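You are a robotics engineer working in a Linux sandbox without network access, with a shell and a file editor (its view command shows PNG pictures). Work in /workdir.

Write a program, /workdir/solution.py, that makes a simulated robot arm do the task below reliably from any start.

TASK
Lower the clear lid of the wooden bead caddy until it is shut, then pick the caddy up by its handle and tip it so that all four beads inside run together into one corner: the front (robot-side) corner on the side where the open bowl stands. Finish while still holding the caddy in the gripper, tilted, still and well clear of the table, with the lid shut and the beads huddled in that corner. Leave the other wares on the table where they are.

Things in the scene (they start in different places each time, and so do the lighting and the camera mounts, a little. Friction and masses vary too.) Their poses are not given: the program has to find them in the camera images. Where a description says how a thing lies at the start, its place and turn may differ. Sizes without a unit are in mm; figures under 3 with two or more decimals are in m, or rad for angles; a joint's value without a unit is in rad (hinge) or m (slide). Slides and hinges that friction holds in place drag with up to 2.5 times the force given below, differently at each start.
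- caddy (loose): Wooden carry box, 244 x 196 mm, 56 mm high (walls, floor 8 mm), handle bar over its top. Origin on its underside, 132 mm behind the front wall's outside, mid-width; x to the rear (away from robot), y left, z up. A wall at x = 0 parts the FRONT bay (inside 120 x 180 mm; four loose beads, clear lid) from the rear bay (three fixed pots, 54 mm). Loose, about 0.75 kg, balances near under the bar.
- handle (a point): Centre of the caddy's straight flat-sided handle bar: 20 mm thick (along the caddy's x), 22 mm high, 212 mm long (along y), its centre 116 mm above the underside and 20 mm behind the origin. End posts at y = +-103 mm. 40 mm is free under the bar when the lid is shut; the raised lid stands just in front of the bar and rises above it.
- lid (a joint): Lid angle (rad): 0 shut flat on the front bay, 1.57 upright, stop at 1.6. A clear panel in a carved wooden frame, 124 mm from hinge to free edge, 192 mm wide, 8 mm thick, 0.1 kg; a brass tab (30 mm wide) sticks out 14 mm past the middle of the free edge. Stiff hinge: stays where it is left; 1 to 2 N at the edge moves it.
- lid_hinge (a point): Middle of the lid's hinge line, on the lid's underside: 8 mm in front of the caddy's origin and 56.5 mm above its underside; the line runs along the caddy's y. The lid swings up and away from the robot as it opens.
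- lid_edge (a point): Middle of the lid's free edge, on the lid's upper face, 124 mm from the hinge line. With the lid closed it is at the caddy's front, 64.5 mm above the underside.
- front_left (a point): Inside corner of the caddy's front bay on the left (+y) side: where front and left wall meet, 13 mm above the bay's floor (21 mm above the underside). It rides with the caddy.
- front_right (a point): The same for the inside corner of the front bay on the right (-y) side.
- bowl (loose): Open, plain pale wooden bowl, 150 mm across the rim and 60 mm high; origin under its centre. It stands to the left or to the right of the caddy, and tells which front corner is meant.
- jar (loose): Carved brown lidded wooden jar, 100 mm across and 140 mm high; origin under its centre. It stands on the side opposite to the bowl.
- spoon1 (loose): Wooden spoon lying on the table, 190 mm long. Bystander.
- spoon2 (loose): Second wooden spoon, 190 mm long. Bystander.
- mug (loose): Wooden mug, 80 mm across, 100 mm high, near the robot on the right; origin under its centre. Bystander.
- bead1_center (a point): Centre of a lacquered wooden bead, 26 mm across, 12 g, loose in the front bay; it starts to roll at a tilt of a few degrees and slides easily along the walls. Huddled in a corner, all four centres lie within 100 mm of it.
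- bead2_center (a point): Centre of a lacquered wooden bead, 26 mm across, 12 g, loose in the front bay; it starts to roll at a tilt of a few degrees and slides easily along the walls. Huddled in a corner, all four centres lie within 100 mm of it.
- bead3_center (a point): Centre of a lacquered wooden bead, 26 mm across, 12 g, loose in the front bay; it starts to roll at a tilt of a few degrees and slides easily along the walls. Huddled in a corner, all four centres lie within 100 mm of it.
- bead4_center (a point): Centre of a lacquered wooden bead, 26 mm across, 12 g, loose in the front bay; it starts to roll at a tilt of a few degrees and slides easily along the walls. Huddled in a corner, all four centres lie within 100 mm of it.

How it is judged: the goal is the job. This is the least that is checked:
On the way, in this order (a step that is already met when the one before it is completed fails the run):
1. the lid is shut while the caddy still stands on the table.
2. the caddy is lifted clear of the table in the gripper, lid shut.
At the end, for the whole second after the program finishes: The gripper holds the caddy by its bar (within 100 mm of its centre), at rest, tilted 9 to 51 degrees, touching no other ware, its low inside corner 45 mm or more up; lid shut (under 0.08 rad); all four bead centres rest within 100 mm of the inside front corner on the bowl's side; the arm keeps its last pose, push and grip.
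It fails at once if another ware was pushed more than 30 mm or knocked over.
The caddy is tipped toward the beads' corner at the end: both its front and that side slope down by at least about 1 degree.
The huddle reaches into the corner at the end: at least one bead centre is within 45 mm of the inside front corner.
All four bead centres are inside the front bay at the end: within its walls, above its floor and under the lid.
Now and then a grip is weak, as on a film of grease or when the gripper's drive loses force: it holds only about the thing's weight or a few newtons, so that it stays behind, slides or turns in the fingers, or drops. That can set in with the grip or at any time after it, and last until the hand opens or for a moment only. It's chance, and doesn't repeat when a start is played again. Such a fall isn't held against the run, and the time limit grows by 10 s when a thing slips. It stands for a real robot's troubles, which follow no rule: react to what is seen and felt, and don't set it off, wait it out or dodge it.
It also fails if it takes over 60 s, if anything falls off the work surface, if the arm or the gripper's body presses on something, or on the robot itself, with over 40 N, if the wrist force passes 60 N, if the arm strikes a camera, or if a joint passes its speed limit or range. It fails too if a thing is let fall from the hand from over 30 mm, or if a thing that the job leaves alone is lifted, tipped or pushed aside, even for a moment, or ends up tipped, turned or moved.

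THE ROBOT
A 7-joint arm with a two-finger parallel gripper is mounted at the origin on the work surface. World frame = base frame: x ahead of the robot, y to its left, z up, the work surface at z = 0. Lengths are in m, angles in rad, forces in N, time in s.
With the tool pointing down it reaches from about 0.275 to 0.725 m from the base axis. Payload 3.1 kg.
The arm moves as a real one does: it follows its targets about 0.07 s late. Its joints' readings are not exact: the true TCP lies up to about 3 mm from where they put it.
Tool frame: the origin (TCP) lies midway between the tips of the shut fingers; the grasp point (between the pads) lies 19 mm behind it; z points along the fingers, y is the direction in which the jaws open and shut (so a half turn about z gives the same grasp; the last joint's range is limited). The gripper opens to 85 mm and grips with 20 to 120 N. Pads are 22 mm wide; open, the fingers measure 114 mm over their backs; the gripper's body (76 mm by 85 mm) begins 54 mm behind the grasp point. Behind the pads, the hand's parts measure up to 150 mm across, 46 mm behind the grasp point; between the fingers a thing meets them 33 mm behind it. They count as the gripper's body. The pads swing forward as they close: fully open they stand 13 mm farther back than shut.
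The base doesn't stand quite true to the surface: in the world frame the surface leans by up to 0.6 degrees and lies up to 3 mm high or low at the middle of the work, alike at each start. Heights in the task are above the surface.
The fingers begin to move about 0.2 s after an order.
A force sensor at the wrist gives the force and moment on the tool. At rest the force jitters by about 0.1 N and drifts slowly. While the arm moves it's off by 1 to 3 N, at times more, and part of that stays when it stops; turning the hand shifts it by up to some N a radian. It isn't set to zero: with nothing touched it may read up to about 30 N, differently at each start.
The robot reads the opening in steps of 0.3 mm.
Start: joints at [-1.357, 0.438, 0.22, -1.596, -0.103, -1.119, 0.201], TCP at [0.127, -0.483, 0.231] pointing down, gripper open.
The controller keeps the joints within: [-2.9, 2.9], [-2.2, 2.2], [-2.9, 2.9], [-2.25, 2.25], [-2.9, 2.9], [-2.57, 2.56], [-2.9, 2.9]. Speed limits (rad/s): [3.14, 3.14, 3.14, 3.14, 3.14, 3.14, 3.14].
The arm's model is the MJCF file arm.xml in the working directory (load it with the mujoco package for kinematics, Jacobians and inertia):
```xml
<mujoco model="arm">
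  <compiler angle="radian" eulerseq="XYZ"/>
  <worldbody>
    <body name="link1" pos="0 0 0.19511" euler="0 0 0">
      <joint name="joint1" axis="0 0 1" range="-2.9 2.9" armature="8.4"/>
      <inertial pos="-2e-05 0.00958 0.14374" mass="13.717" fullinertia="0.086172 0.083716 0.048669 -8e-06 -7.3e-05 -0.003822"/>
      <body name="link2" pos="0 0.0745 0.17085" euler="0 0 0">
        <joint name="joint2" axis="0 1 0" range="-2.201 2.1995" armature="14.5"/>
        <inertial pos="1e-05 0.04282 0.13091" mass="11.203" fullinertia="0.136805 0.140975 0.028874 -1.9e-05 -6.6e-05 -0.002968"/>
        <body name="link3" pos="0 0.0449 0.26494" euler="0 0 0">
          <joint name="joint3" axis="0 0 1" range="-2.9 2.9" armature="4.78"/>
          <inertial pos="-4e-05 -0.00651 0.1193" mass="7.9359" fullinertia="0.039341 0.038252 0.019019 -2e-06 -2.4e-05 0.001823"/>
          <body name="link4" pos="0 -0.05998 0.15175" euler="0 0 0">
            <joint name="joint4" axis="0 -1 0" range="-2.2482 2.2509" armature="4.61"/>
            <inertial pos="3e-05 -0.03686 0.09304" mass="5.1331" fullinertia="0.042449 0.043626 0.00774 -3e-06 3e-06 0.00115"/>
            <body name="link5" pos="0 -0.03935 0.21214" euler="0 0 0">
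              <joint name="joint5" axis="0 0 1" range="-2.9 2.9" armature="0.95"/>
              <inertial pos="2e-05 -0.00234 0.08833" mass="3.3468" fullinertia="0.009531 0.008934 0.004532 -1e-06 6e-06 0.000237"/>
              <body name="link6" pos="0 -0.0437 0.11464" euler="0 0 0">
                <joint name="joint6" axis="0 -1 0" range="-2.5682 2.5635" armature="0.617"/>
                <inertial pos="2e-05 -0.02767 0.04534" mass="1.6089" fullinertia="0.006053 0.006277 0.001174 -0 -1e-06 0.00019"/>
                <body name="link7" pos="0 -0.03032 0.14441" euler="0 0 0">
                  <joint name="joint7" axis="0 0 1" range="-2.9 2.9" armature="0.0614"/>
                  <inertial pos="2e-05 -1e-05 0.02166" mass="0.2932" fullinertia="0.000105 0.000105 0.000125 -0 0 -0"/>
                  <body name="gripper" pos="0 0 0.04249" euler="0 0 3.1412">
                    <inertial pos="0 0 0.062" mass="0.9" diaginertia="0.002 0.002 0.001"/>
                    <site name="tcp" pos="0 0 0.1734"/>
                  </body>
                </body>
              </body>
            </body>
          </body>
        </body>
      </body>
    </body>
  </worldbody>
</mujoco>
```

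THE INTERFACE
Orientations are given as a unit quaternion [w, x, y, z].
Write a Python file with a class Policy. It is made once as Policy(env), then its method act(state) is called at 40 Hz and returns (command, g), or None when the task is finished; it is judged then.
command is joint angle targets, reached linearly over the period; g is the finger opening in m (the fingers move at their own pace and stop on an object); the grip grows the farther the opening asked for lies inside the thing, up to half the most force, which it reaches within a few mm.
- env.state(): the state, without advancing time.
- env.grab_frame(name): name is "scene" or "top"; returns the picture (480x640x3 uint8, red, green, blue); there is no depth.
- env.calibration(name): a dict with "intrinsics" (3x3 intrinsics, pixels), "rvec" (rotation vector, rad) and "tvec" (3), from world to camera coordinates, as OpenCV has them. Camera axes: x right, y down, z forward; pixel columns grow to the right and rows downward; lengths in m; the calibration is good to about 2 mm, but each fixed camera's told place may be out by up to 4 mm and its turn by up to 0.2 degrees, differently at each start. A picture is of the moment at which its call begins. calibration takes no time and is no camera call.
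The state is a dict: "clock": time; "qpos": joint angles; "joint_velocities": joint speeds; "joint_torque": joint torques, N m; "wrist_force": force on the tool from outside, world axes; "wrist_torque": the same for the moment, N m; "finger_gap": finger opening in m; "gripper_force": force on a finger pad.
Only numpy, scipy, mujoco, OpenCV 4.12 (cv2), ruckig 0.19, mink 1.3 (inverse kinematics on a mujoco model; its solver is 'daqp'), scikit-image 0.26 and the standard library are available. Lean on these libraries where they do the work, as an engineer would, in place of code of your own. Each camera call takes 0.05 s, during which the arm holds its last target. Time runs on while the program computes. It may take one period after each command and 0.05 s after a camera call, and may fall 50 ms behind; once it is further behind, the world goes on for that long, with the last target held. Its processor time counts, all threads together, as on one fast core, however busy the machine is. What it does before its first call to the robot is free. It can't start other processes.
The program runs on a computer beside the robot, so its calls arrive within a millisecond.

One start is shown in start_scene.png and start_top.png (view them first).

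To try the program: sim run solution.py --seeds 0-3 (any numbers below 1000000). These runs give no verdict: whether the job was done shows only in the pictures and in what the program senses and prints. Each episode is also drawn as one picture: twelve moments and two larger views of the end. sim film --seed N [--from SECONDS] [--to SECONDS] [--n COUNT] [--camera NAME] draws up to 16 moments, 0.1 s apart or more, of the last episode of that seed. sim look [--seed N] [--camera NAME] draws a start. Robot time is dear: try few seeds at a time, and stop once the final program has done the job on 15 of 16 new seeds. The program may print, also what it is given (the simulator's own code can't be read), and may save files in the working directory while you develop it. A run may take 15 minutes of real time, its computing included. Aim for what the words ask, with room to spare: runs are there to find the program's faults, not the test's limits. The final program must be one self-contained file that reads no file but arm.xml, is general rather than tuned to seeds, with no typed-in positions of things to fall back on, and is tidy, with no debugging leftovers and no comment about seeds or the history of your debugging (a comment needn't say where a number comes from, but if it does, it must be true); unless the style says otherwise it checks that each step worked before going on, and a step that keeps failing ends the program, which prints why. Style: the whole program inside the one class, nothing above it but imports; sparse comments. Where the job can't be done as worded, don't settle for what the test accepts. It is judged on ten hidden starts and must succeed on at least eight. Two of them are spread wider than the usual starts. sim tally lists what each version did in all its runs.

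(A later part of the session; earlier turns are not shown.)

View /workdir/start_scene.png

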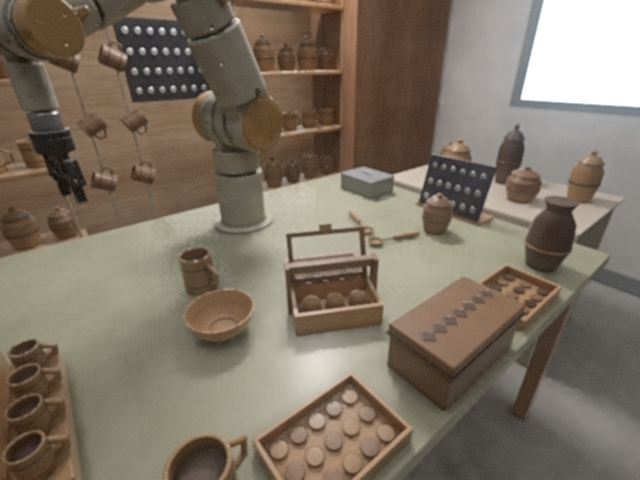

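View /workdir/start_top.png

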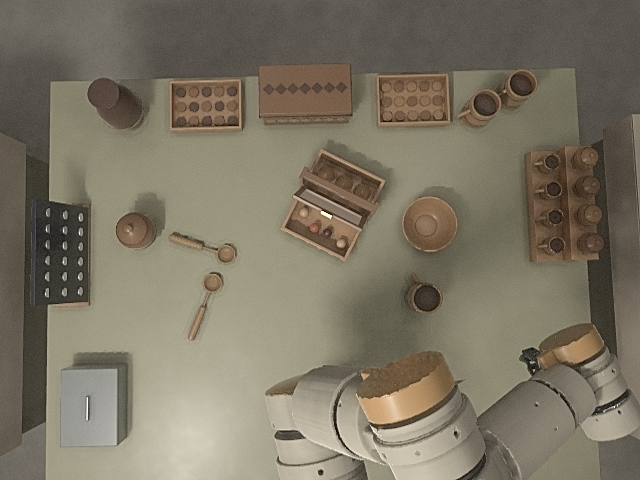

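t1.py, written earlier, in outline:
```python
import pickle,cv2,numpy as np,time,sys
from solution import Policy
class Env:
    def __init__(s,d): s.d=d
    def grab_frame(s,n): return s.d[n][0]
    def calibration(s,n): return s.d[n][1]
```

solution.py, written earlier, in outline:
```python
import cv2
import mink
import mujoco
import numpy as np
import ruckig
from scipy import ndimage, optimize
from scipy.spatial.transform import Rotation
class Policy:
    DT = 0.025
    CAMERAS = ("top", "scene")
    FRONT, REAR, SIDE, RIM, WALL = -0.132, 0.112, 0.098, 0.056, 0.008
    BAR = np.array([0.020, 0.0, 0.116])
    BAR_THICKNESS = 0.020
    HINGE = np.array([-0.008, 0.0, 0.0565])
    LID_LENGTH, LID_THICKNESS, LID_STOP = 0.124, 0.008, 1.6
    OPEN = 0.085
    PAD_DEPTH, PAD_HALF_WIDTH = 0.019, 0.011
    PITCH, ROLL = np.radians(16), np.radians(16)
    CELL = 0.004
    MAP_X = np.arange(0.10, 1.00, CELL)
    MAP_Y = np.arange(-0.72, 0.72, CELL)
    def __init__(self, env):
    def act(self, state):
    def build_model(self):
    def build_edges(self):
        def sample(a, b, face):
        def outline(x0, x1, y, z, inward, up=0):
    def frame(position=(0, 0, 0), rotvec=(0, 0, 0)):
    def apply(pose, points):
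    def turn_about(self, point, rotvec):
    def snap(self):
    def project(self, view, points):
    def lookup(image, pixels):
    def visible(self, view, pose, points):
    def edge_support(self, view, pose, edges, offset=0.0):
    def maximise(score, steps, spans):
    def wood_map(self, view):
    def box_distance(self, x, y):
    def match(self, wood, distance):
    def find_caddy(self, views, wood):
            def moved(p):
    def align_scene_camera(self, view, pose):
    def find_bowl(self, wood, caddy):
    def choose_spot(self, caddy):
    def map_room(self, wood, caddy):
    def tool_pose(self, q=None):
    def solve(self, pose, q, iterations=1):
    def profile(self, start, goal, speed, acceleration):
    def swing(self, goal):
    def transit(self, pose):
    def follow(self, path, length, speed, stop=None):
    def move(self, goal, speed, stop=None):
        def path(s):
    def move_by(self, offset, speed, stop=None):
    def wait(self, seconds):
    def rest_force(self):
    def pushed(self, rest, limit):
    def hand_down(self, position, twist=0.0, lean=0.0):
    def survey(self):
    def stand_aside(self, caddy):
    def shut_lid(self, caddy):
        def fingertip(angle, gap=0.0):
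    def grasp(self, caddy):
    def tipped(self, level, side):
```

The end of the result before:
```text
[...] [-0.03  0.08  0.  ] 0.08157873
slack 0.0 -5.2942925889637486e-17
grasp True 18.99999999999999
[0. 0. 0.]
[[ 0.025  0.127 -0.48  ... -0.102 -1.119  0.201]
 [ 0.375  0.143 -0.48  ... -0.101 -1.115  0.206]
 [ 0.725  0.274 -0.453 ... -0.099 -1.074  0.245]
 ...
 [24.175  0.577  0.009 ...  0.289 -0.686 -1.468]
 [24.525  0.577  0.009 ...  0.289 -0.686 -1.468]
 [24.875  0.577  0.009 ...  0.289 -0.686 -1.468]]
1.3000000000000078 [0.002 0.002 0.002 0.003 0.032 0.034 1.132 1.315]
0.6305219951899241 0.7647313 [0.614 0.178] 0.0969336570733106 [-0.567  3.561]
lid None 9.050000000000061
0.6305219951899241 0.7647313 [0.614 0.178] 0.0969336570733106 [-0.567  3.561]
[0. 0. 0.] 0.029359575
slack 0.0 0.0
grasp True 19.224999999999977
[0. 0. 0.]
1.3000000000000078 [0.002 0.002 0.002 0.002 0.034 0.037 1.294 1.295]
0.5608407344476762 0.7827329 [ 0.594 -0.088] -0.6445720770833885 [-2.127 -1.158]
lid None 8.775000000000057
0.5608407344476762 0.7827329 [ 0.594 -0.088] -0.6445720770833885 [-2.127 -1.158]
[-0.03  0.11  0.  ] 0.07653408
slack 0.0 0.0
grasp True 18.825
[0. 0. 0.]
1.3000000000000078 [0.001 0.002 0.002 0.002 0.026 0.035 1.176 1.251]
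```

```bash
cd /workdir; cat solution.py wrap.txt > dev.py; sim run dev.py --seeds 0-1; ls pics
```

```text
seed 0: ran (26.38 s, 0.66 s of it while the program computed)
  peaks (forces smoothed over 0.04 s; joint_speed as a share of its limit): {'wrist_N': 23.29, 'joint_speed': 0.42}
  printed:
    0.5609554722644124 0.78365314 [ 0.59360821 -0.08798967] -0.6433093652482789 [-2.14398193 -1.21003418]
    lid -0.0036001588518148886 8.5
    0.46005915638511047 0.64733785 [ 0.59097423 -0.08340071] -0.6503787598119896 [-2.63103027 -1.29838867]
    [-0.02  0.1   0.  ] 0.076516904
    slack 0.0007939999999999996 1.2977079576092339
    grasp True 18.7833
    [-0.59083075  0.23210975 -3.46972299]
    log 25820
seed 1: ran (26.32 s, 0.69 s of it while the program computed)
  peaks (forces smoothed over 0.04 s; joint_speed as a share of its limit): {'wrist_N': 18.54, 'joint_speed': 0.42}
  printed:
    0.6303283345219441 0.7667556 [0.61398401 0.17811026] 0.09810658744180657 [-0.58702393  3.58206787]
    lid -0.004687022109110567 8.9167
    0.49869101594158005 0.67220604 [0.61424909 0.18050568] 0.08195222108004128 [-0.31060791  4.05750732]
    [ 0.01 -0.06  0.  ] 0.035806447
    slack 0.005291500000000001 1.275131177070311
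    grasp True 19.0917
    [ 0.36623935 -1.57228801 -9.52249492]
    log 10209
seed 0 drawn, picture: /workdir/pics/film_5_0.png
seed 1 drawn, picture: /workdir/pics/film_5_1.png
2 run
film_5_0.png
film_5_1.png
look_1.png
look_10.png
look_11.png
look_12.png
look_13.png
look_14.png
look_2.png
look_3.png
look_4.png
look_5.png
look_6.png
look_7.png
look_8.png
look_9.png
```

View /workdir/pics/film_5_0.png

```bash
cd /workdir; python -c "import matplotlib" ; cat > pl.py <<'E'
import pickle,sys,numpy as np,cv2
from solution import Policy
P=Policy(None)
def plot(series,t,lo,hi,name,W=1500,H=170):
    im=np.full((H,W,3),255,np.uint8);X=lambda t_:((t_-t[0])/(t[-1]-t[0])*(W-50)+45)
    for s in range(int(t[0])+1,int(t[-1])+1):
        cv2.line(im,(int(X(s)),0),(int(X(s)),H),(225,)*3);cv2.putText(im,str(s),(int(X(s)),H-3),0,.35,(0,0,0))
    for v in np.linspace(lo,hi,9):
        y=int(H-(v-lo)/(hi-lo)*H);cv2.line(im,(45,y),(W,y),(225,)*3);cv2.putText(im,'%.3g'%v,(0,y+4),0,.35,(0,0,0))
    for s,c in zip(series,[(0,0,255),(0,160,0),(255,0,0)]):
        cv2.polylines(im,[np.c_[X(t),H-(s-lo)/(hi-lo)*H].astype(np.int32)],False,c)
    cv2.putText(im,name,(60,14),0,.5,(0,0,0));im[-1]=0;return im
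o=[]
for tag in sys.argv[1:]:
    L,S=pickle.load(open(f'data/r{tag}.pkl','rb'));L=L[:-1]
    g=lambda k:np.array([s[k] for s,_ in L]);t=g('clock')
    T=np.array([P.tool_pose(q) for q in g('qpos')]);C=np.array([P.tool_pose(c[0]) for _,c in L])
    o+=[plot((g('wrist_force')-g('wrist_force')[0]).T,t,-16,16,tag+' F'),plot((g('wrist_torque')-g('wrist_torque')[0]).T,t,-1.2,1.2,'M'),
      plot([T[:,2,3],g('finger_gap'),g('gripper_force')/400],t,0,.24,'z gap gf/400'),plot((T-C)[:,:3,3].T*1e3,t,-8,8,'err')]
cv2.imwrite('m.png',np.vstack(o))
E
python pl.py 25820 10209
```

View /workdir/m.png

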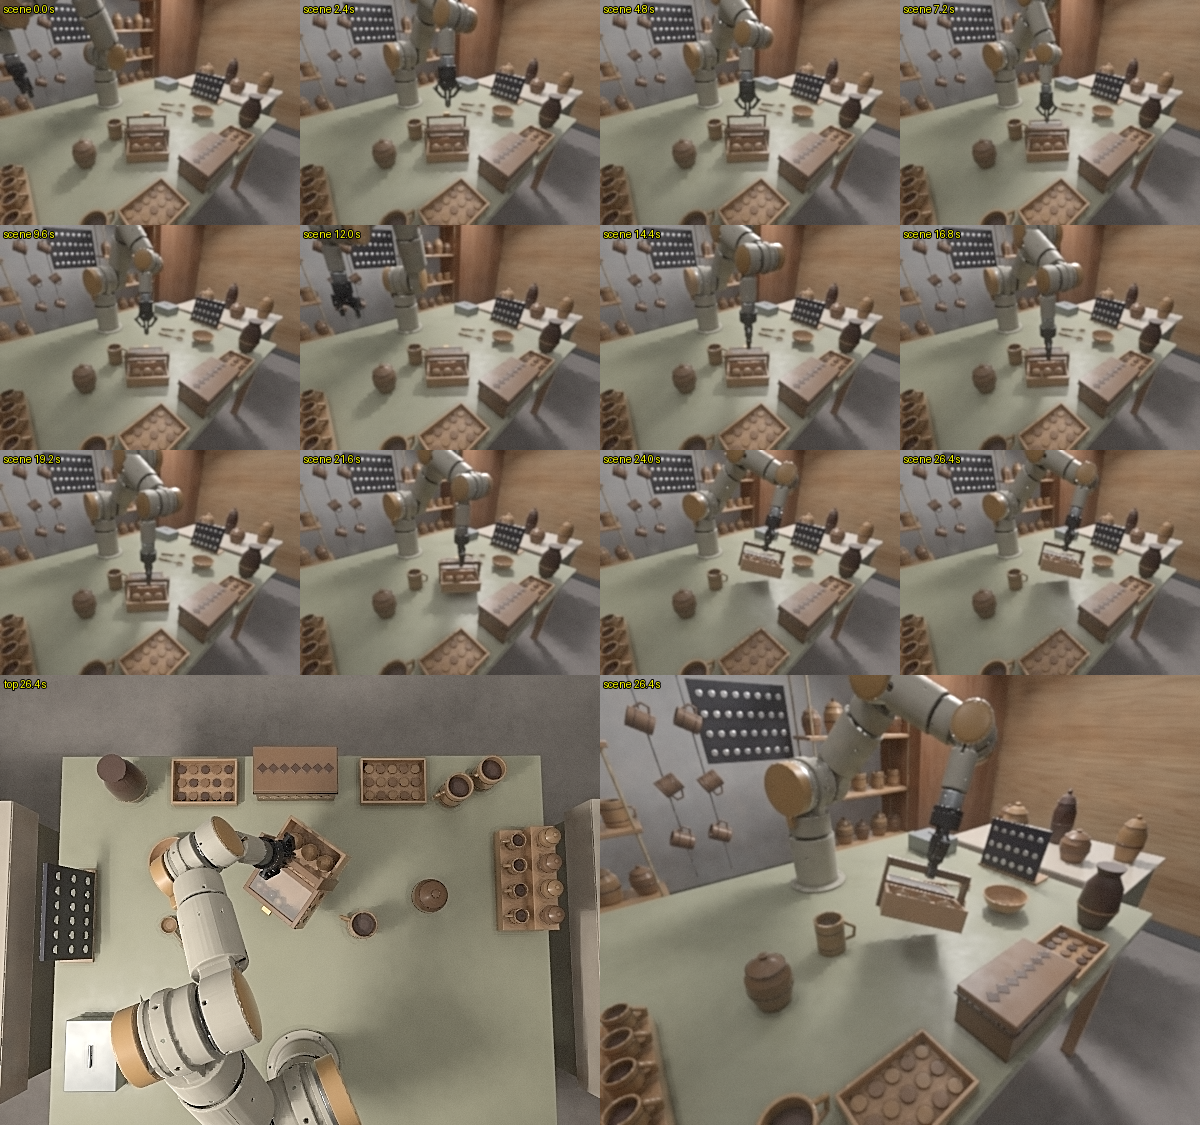

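```text
Traceback (most recent call last):
  File "<string>", line 1, in <module>
    import matplotlib
ModuleNotFoundError: No module named 'matplotlib'
```

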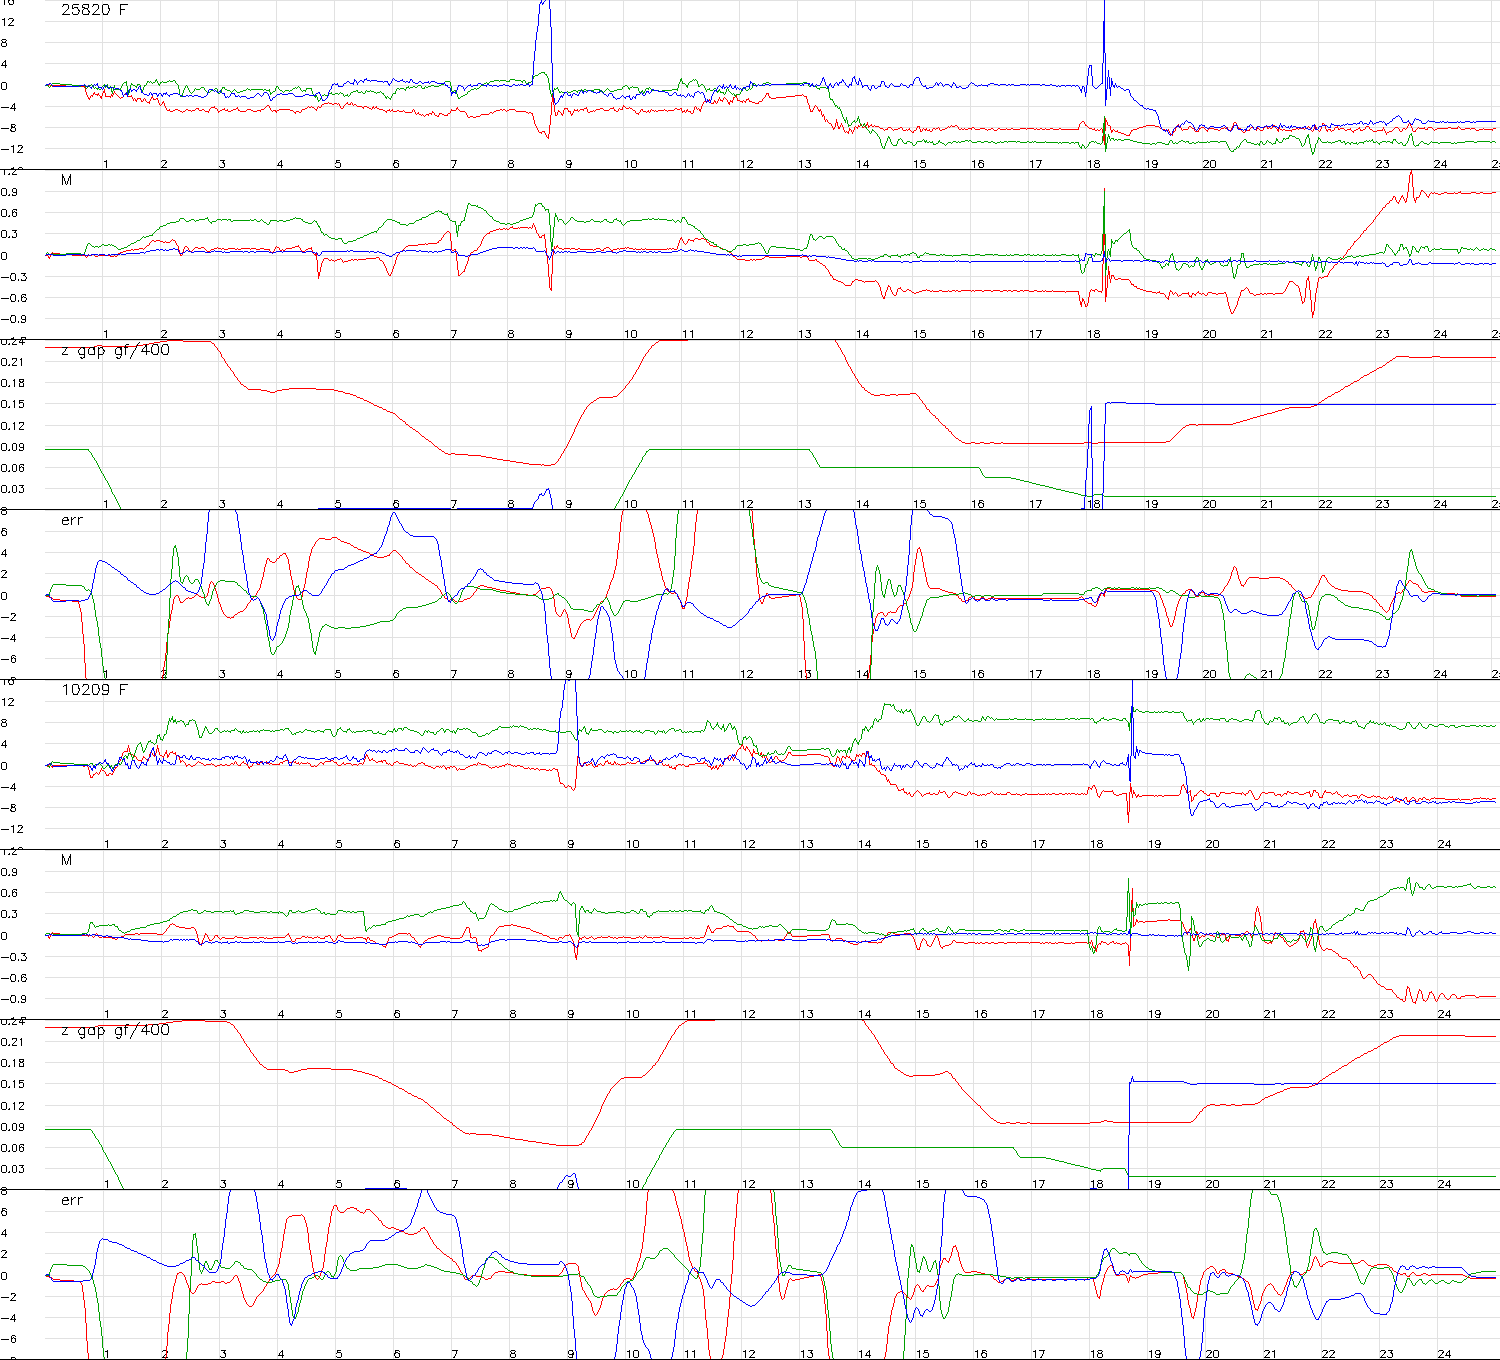

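```bash
cd /workdir; cat > t2.py <<'E'
import pickle,cv2,numpy as np,sys
from solution import Policy
from t1 import Env,draw
rows=[]
for tag in sys.argv[1:]:
    L,S=pickle.load(open(f'data/r{tag}.pkl','rb'));P=Policy(None);r=[[],[]]
    for i,d in enumerate(S[:4]):
        P.env=Env(d);P.state=d['st'];V=P.snap()
        if i<2:
            a,b,pose=P.find_caddy(V,P.wood_map(V['top']));P.align_scene_camera(V['scene'],pose)
        elif i==2:
            pose=P.frame([0,0,.025])@pose;hold=np.linalg.inv(pose)@d['target']
        else: pose=d['target']@np.linalg.inv(hold)
        for j,n in enumerate(V): r[j].append(draw(P,V[n],d[n][0],pose,h=60))
    rows+=[np.hstack(x) for x in r]
cv2.imwrite('m.png',np.vstack(rows))
E
python t2.py 25820 10209
```

View /workdir/m.png

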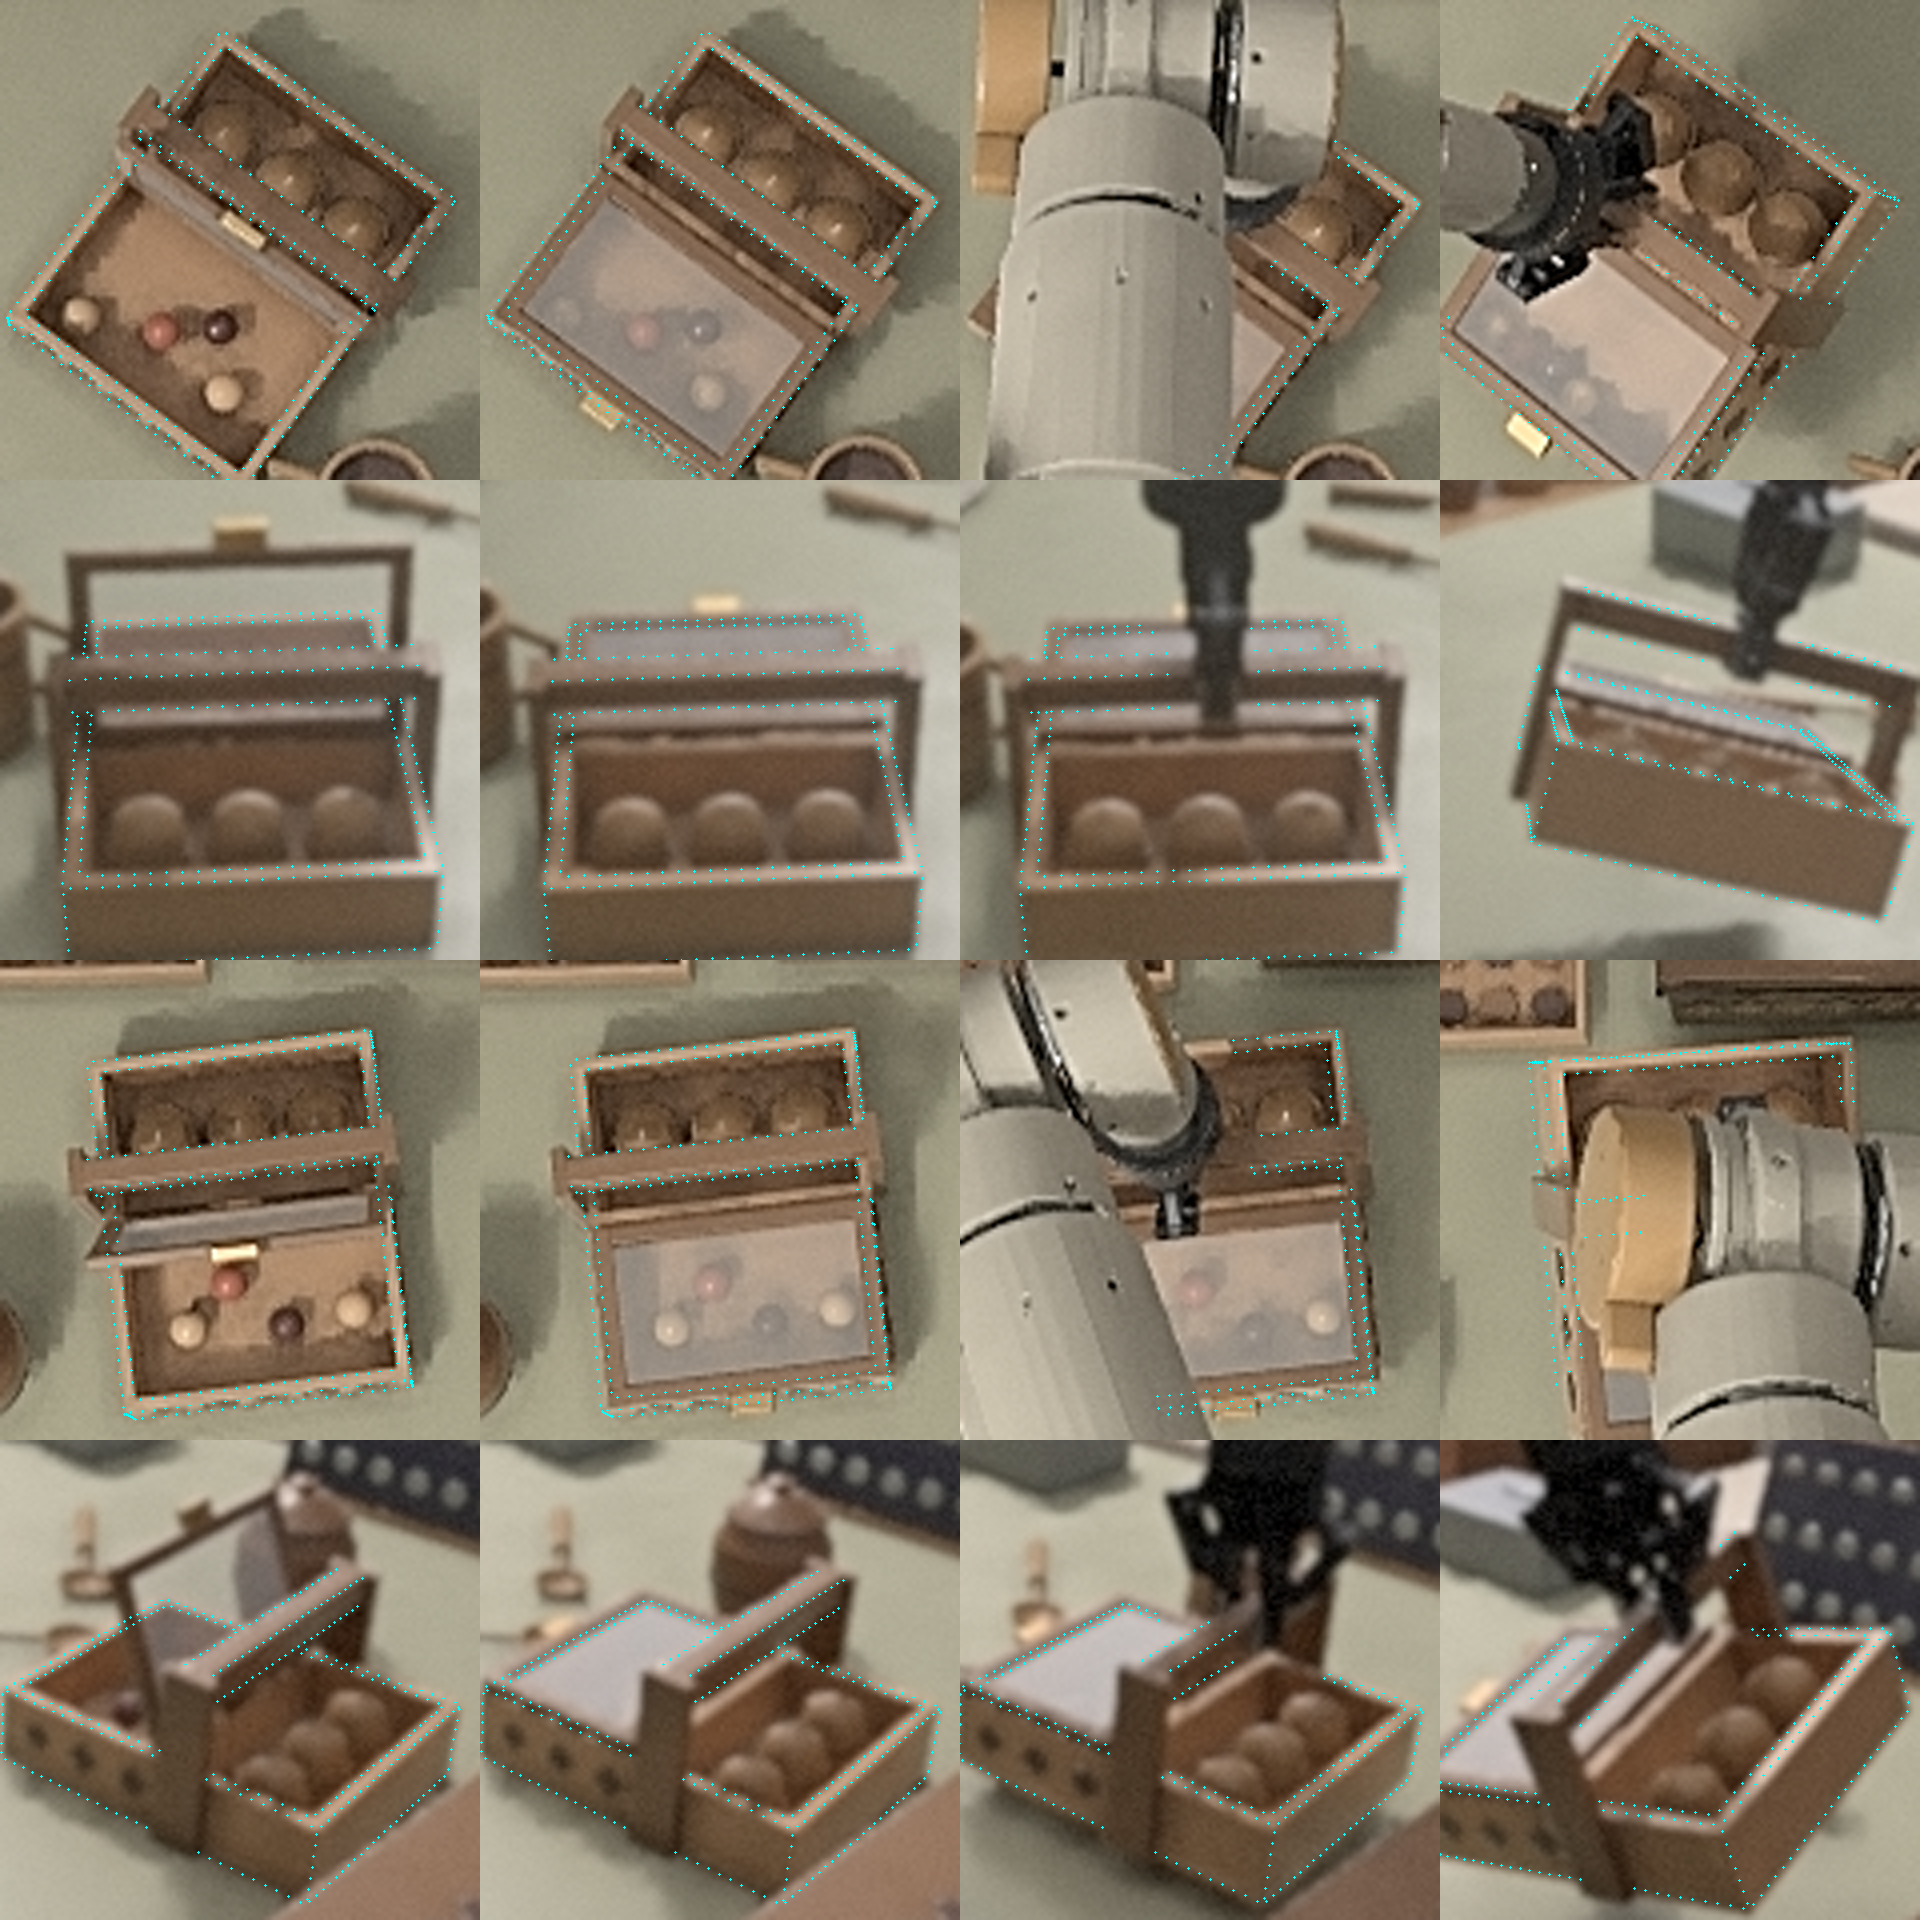

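```bash
cd /workdir; cat > beads.py <<'E'
import mujoco,numpy as np
from multiprocessing import Pool
def mk(fw,ff):
    w=''.join(f'<geom type="plane" size="1 1 1" pos="{p}" zaxis="{z}" friction="{fw}" priority="1"/>' for p,z in [('-.124 0 0','1 0 0'),('-.004 0 0','-1 0 0'),('0 .09 0','0 -1 0'),('0 -.09 0','0 1 0')])
    b='<body><freejoint/><geom size=".013" mass=".012" friction="%g"/></body>'%fw*4
    return mujoco.MjModel.from_xml_string(f'<mujoco><option timestep=".002" cone="elliptic"/><worldbody><geom type="plane" size="1 1 1" condim="6" priority="1" friction="{ff} .001 .0004"/>{w}{b}</worldbody></mujoco>')
def run(W):
    r=np.random.default_rng(0);out=[]
    for k in range(120):
        m=mk(r.uniform(.05,.25),r.uniform(.3,.7));d=mujoco.MjData(m)
        for i,y in enumerate((.058,.02,-.02,-.058)): d.qpos[7*i:7*i+3]=[r.uniform(-.098,-.05),y+r.uniform(-.006,.006),.013]
        A=np.array(W)
        for t in np.arange(0,A[-1,0]+1.2,.02):
            p,q=np.radians([np.interp(t,A[:,0],A[:,i]) for i in(1,2)])
            m.opt.gravity=9.81*np.array([-np.sin(p),np.sin(q),-np.sqrt(1-np.sin(p)**2-np.sin(q)**2)]);mujoco.mj_step(m,d,10)
        D=np.linalg.norm(d.qpos.reshape(4,7)[:,:2]-[-.124,.09],axis=1);out.append([D.max(),D.min(),abs(d.qvel.reshape(4,6)[:,:3]).max()])
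    o=np.array(out);return W,np.histogram(o[:,0],[0,.06,.075,.088,.1,1])[0],o[:,1].max().round(3),o[:,2].max().round(3)
Z=(0,0,0)
Ws=[[Z,(1.5,16,16)],[Z,(1.5,10,22)],[Z,(1.5,7,22)],[Z,(1.2,0,18),(2.2,16,16)],[Z,(1.2,3,18),(2.2,14,18)],[Z,(1.2,5,18),(2.2,14,18)],[Z,(1.2,7,18),(2.2,14,18)],[Z,(1.2,9,18),(2.2,14,18)],[Z,(1.2,5,18),(2.2,10,20)],[Z,(1.2,0,18),(2.2,10,20)],[Z,(1.2,3,18),(2.2,10,20)],[Z,(1.5,12,20)]]
for x in Pool(4).map(run,Ws): print(x)
E
python beads.py; python - <<'E'
import pickle,cv2,numpy as np
o=[]
for t,c in(('25820',(345,205)),('10209',(255,185))):
    L,S=pickle.load(open(f'/workdir/data/r{t}.pkl','rb'))
    a,b=[s['top'][0][c[1]-80:c[1]+80,c[0]-80:c[0]+80].astype(int) for s in S[:2]]
    o.append(cv2.resize(np.clip(128+2*(a-b),0,255).astype(np.uint8),None,fx=4,fy=4))
cv2.imwrite('/workdir/m.png',np.hstack(o))
E
```

View /workdir/m.png

```text
([(0, 0, 0), (1.5, 16, 16)], array([ 0, 42, 19, 59,  0]), np.float64(0.033), np.float64(0.007))
([(0, 0, 0), (1.5, 10, 22)], array([46, 72,  1,  1,  0]), np.float64(0.033), np.float64(0.057))
([(0, 0, 0), (1.5, 7, 22)], array([46, 73,  1,  0,  0]), np.float64(0.034), np.float64(0.024))
([(0, 0, 0), (1.2, 0, 18), (2.2, 16, 16)], array([ 1, 25,  6, 88,  0]), np.float64(0.033), np.float64(0.003))
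([(0, 0, 0), (1.2, 3, 18), (2.2, 14, 18)], array([18, 90,  2, 10,  0]), np.float64(0.031), np.float64(0.001))
([(0, 0, 0), (1.2, 5, 18), (2.2, 14, 18)], array([49, 70,  1,  0,  0]), np.float64(0.032), np.float64(0.013))
([(0, 0, 0), (1.2, 7, 18), (2.2, 14, 18)], array([48, 71,  1,  0,  0]), np.float64(0.033), np.float64(0.003))
([(0, 0, 0), (1.2, 9, 18), (2.2, 14, 18)], array([45, 72,  1,  2,  0]), np.float64(0.033), np.float64(0.009))
([(0, 0, 0), (1.2, 5, 18), (2.2, 10, 20)], array([44, 74,  2,  0,  0]), np.float64(0.033), np.float64(0.029))
([(0, 0, 0), (1.2, 0, 18), (2.2, 10, 20)], array([ 0, 14, 13, 93,  0]), np.float64(0.032), np.float64(0.009))
([(0, 0, 0), (1.2, 3, 18), (2.2, 10, 20)], array([15, 88,  7, 10,  0]), np.float64(0.031), np.float64(0.032))
([(0, 0, 0), (1.5, 12, 20)], array([18, 93,  3,  6,  0]), np.float64(0.032), np.float64(0.112))
```

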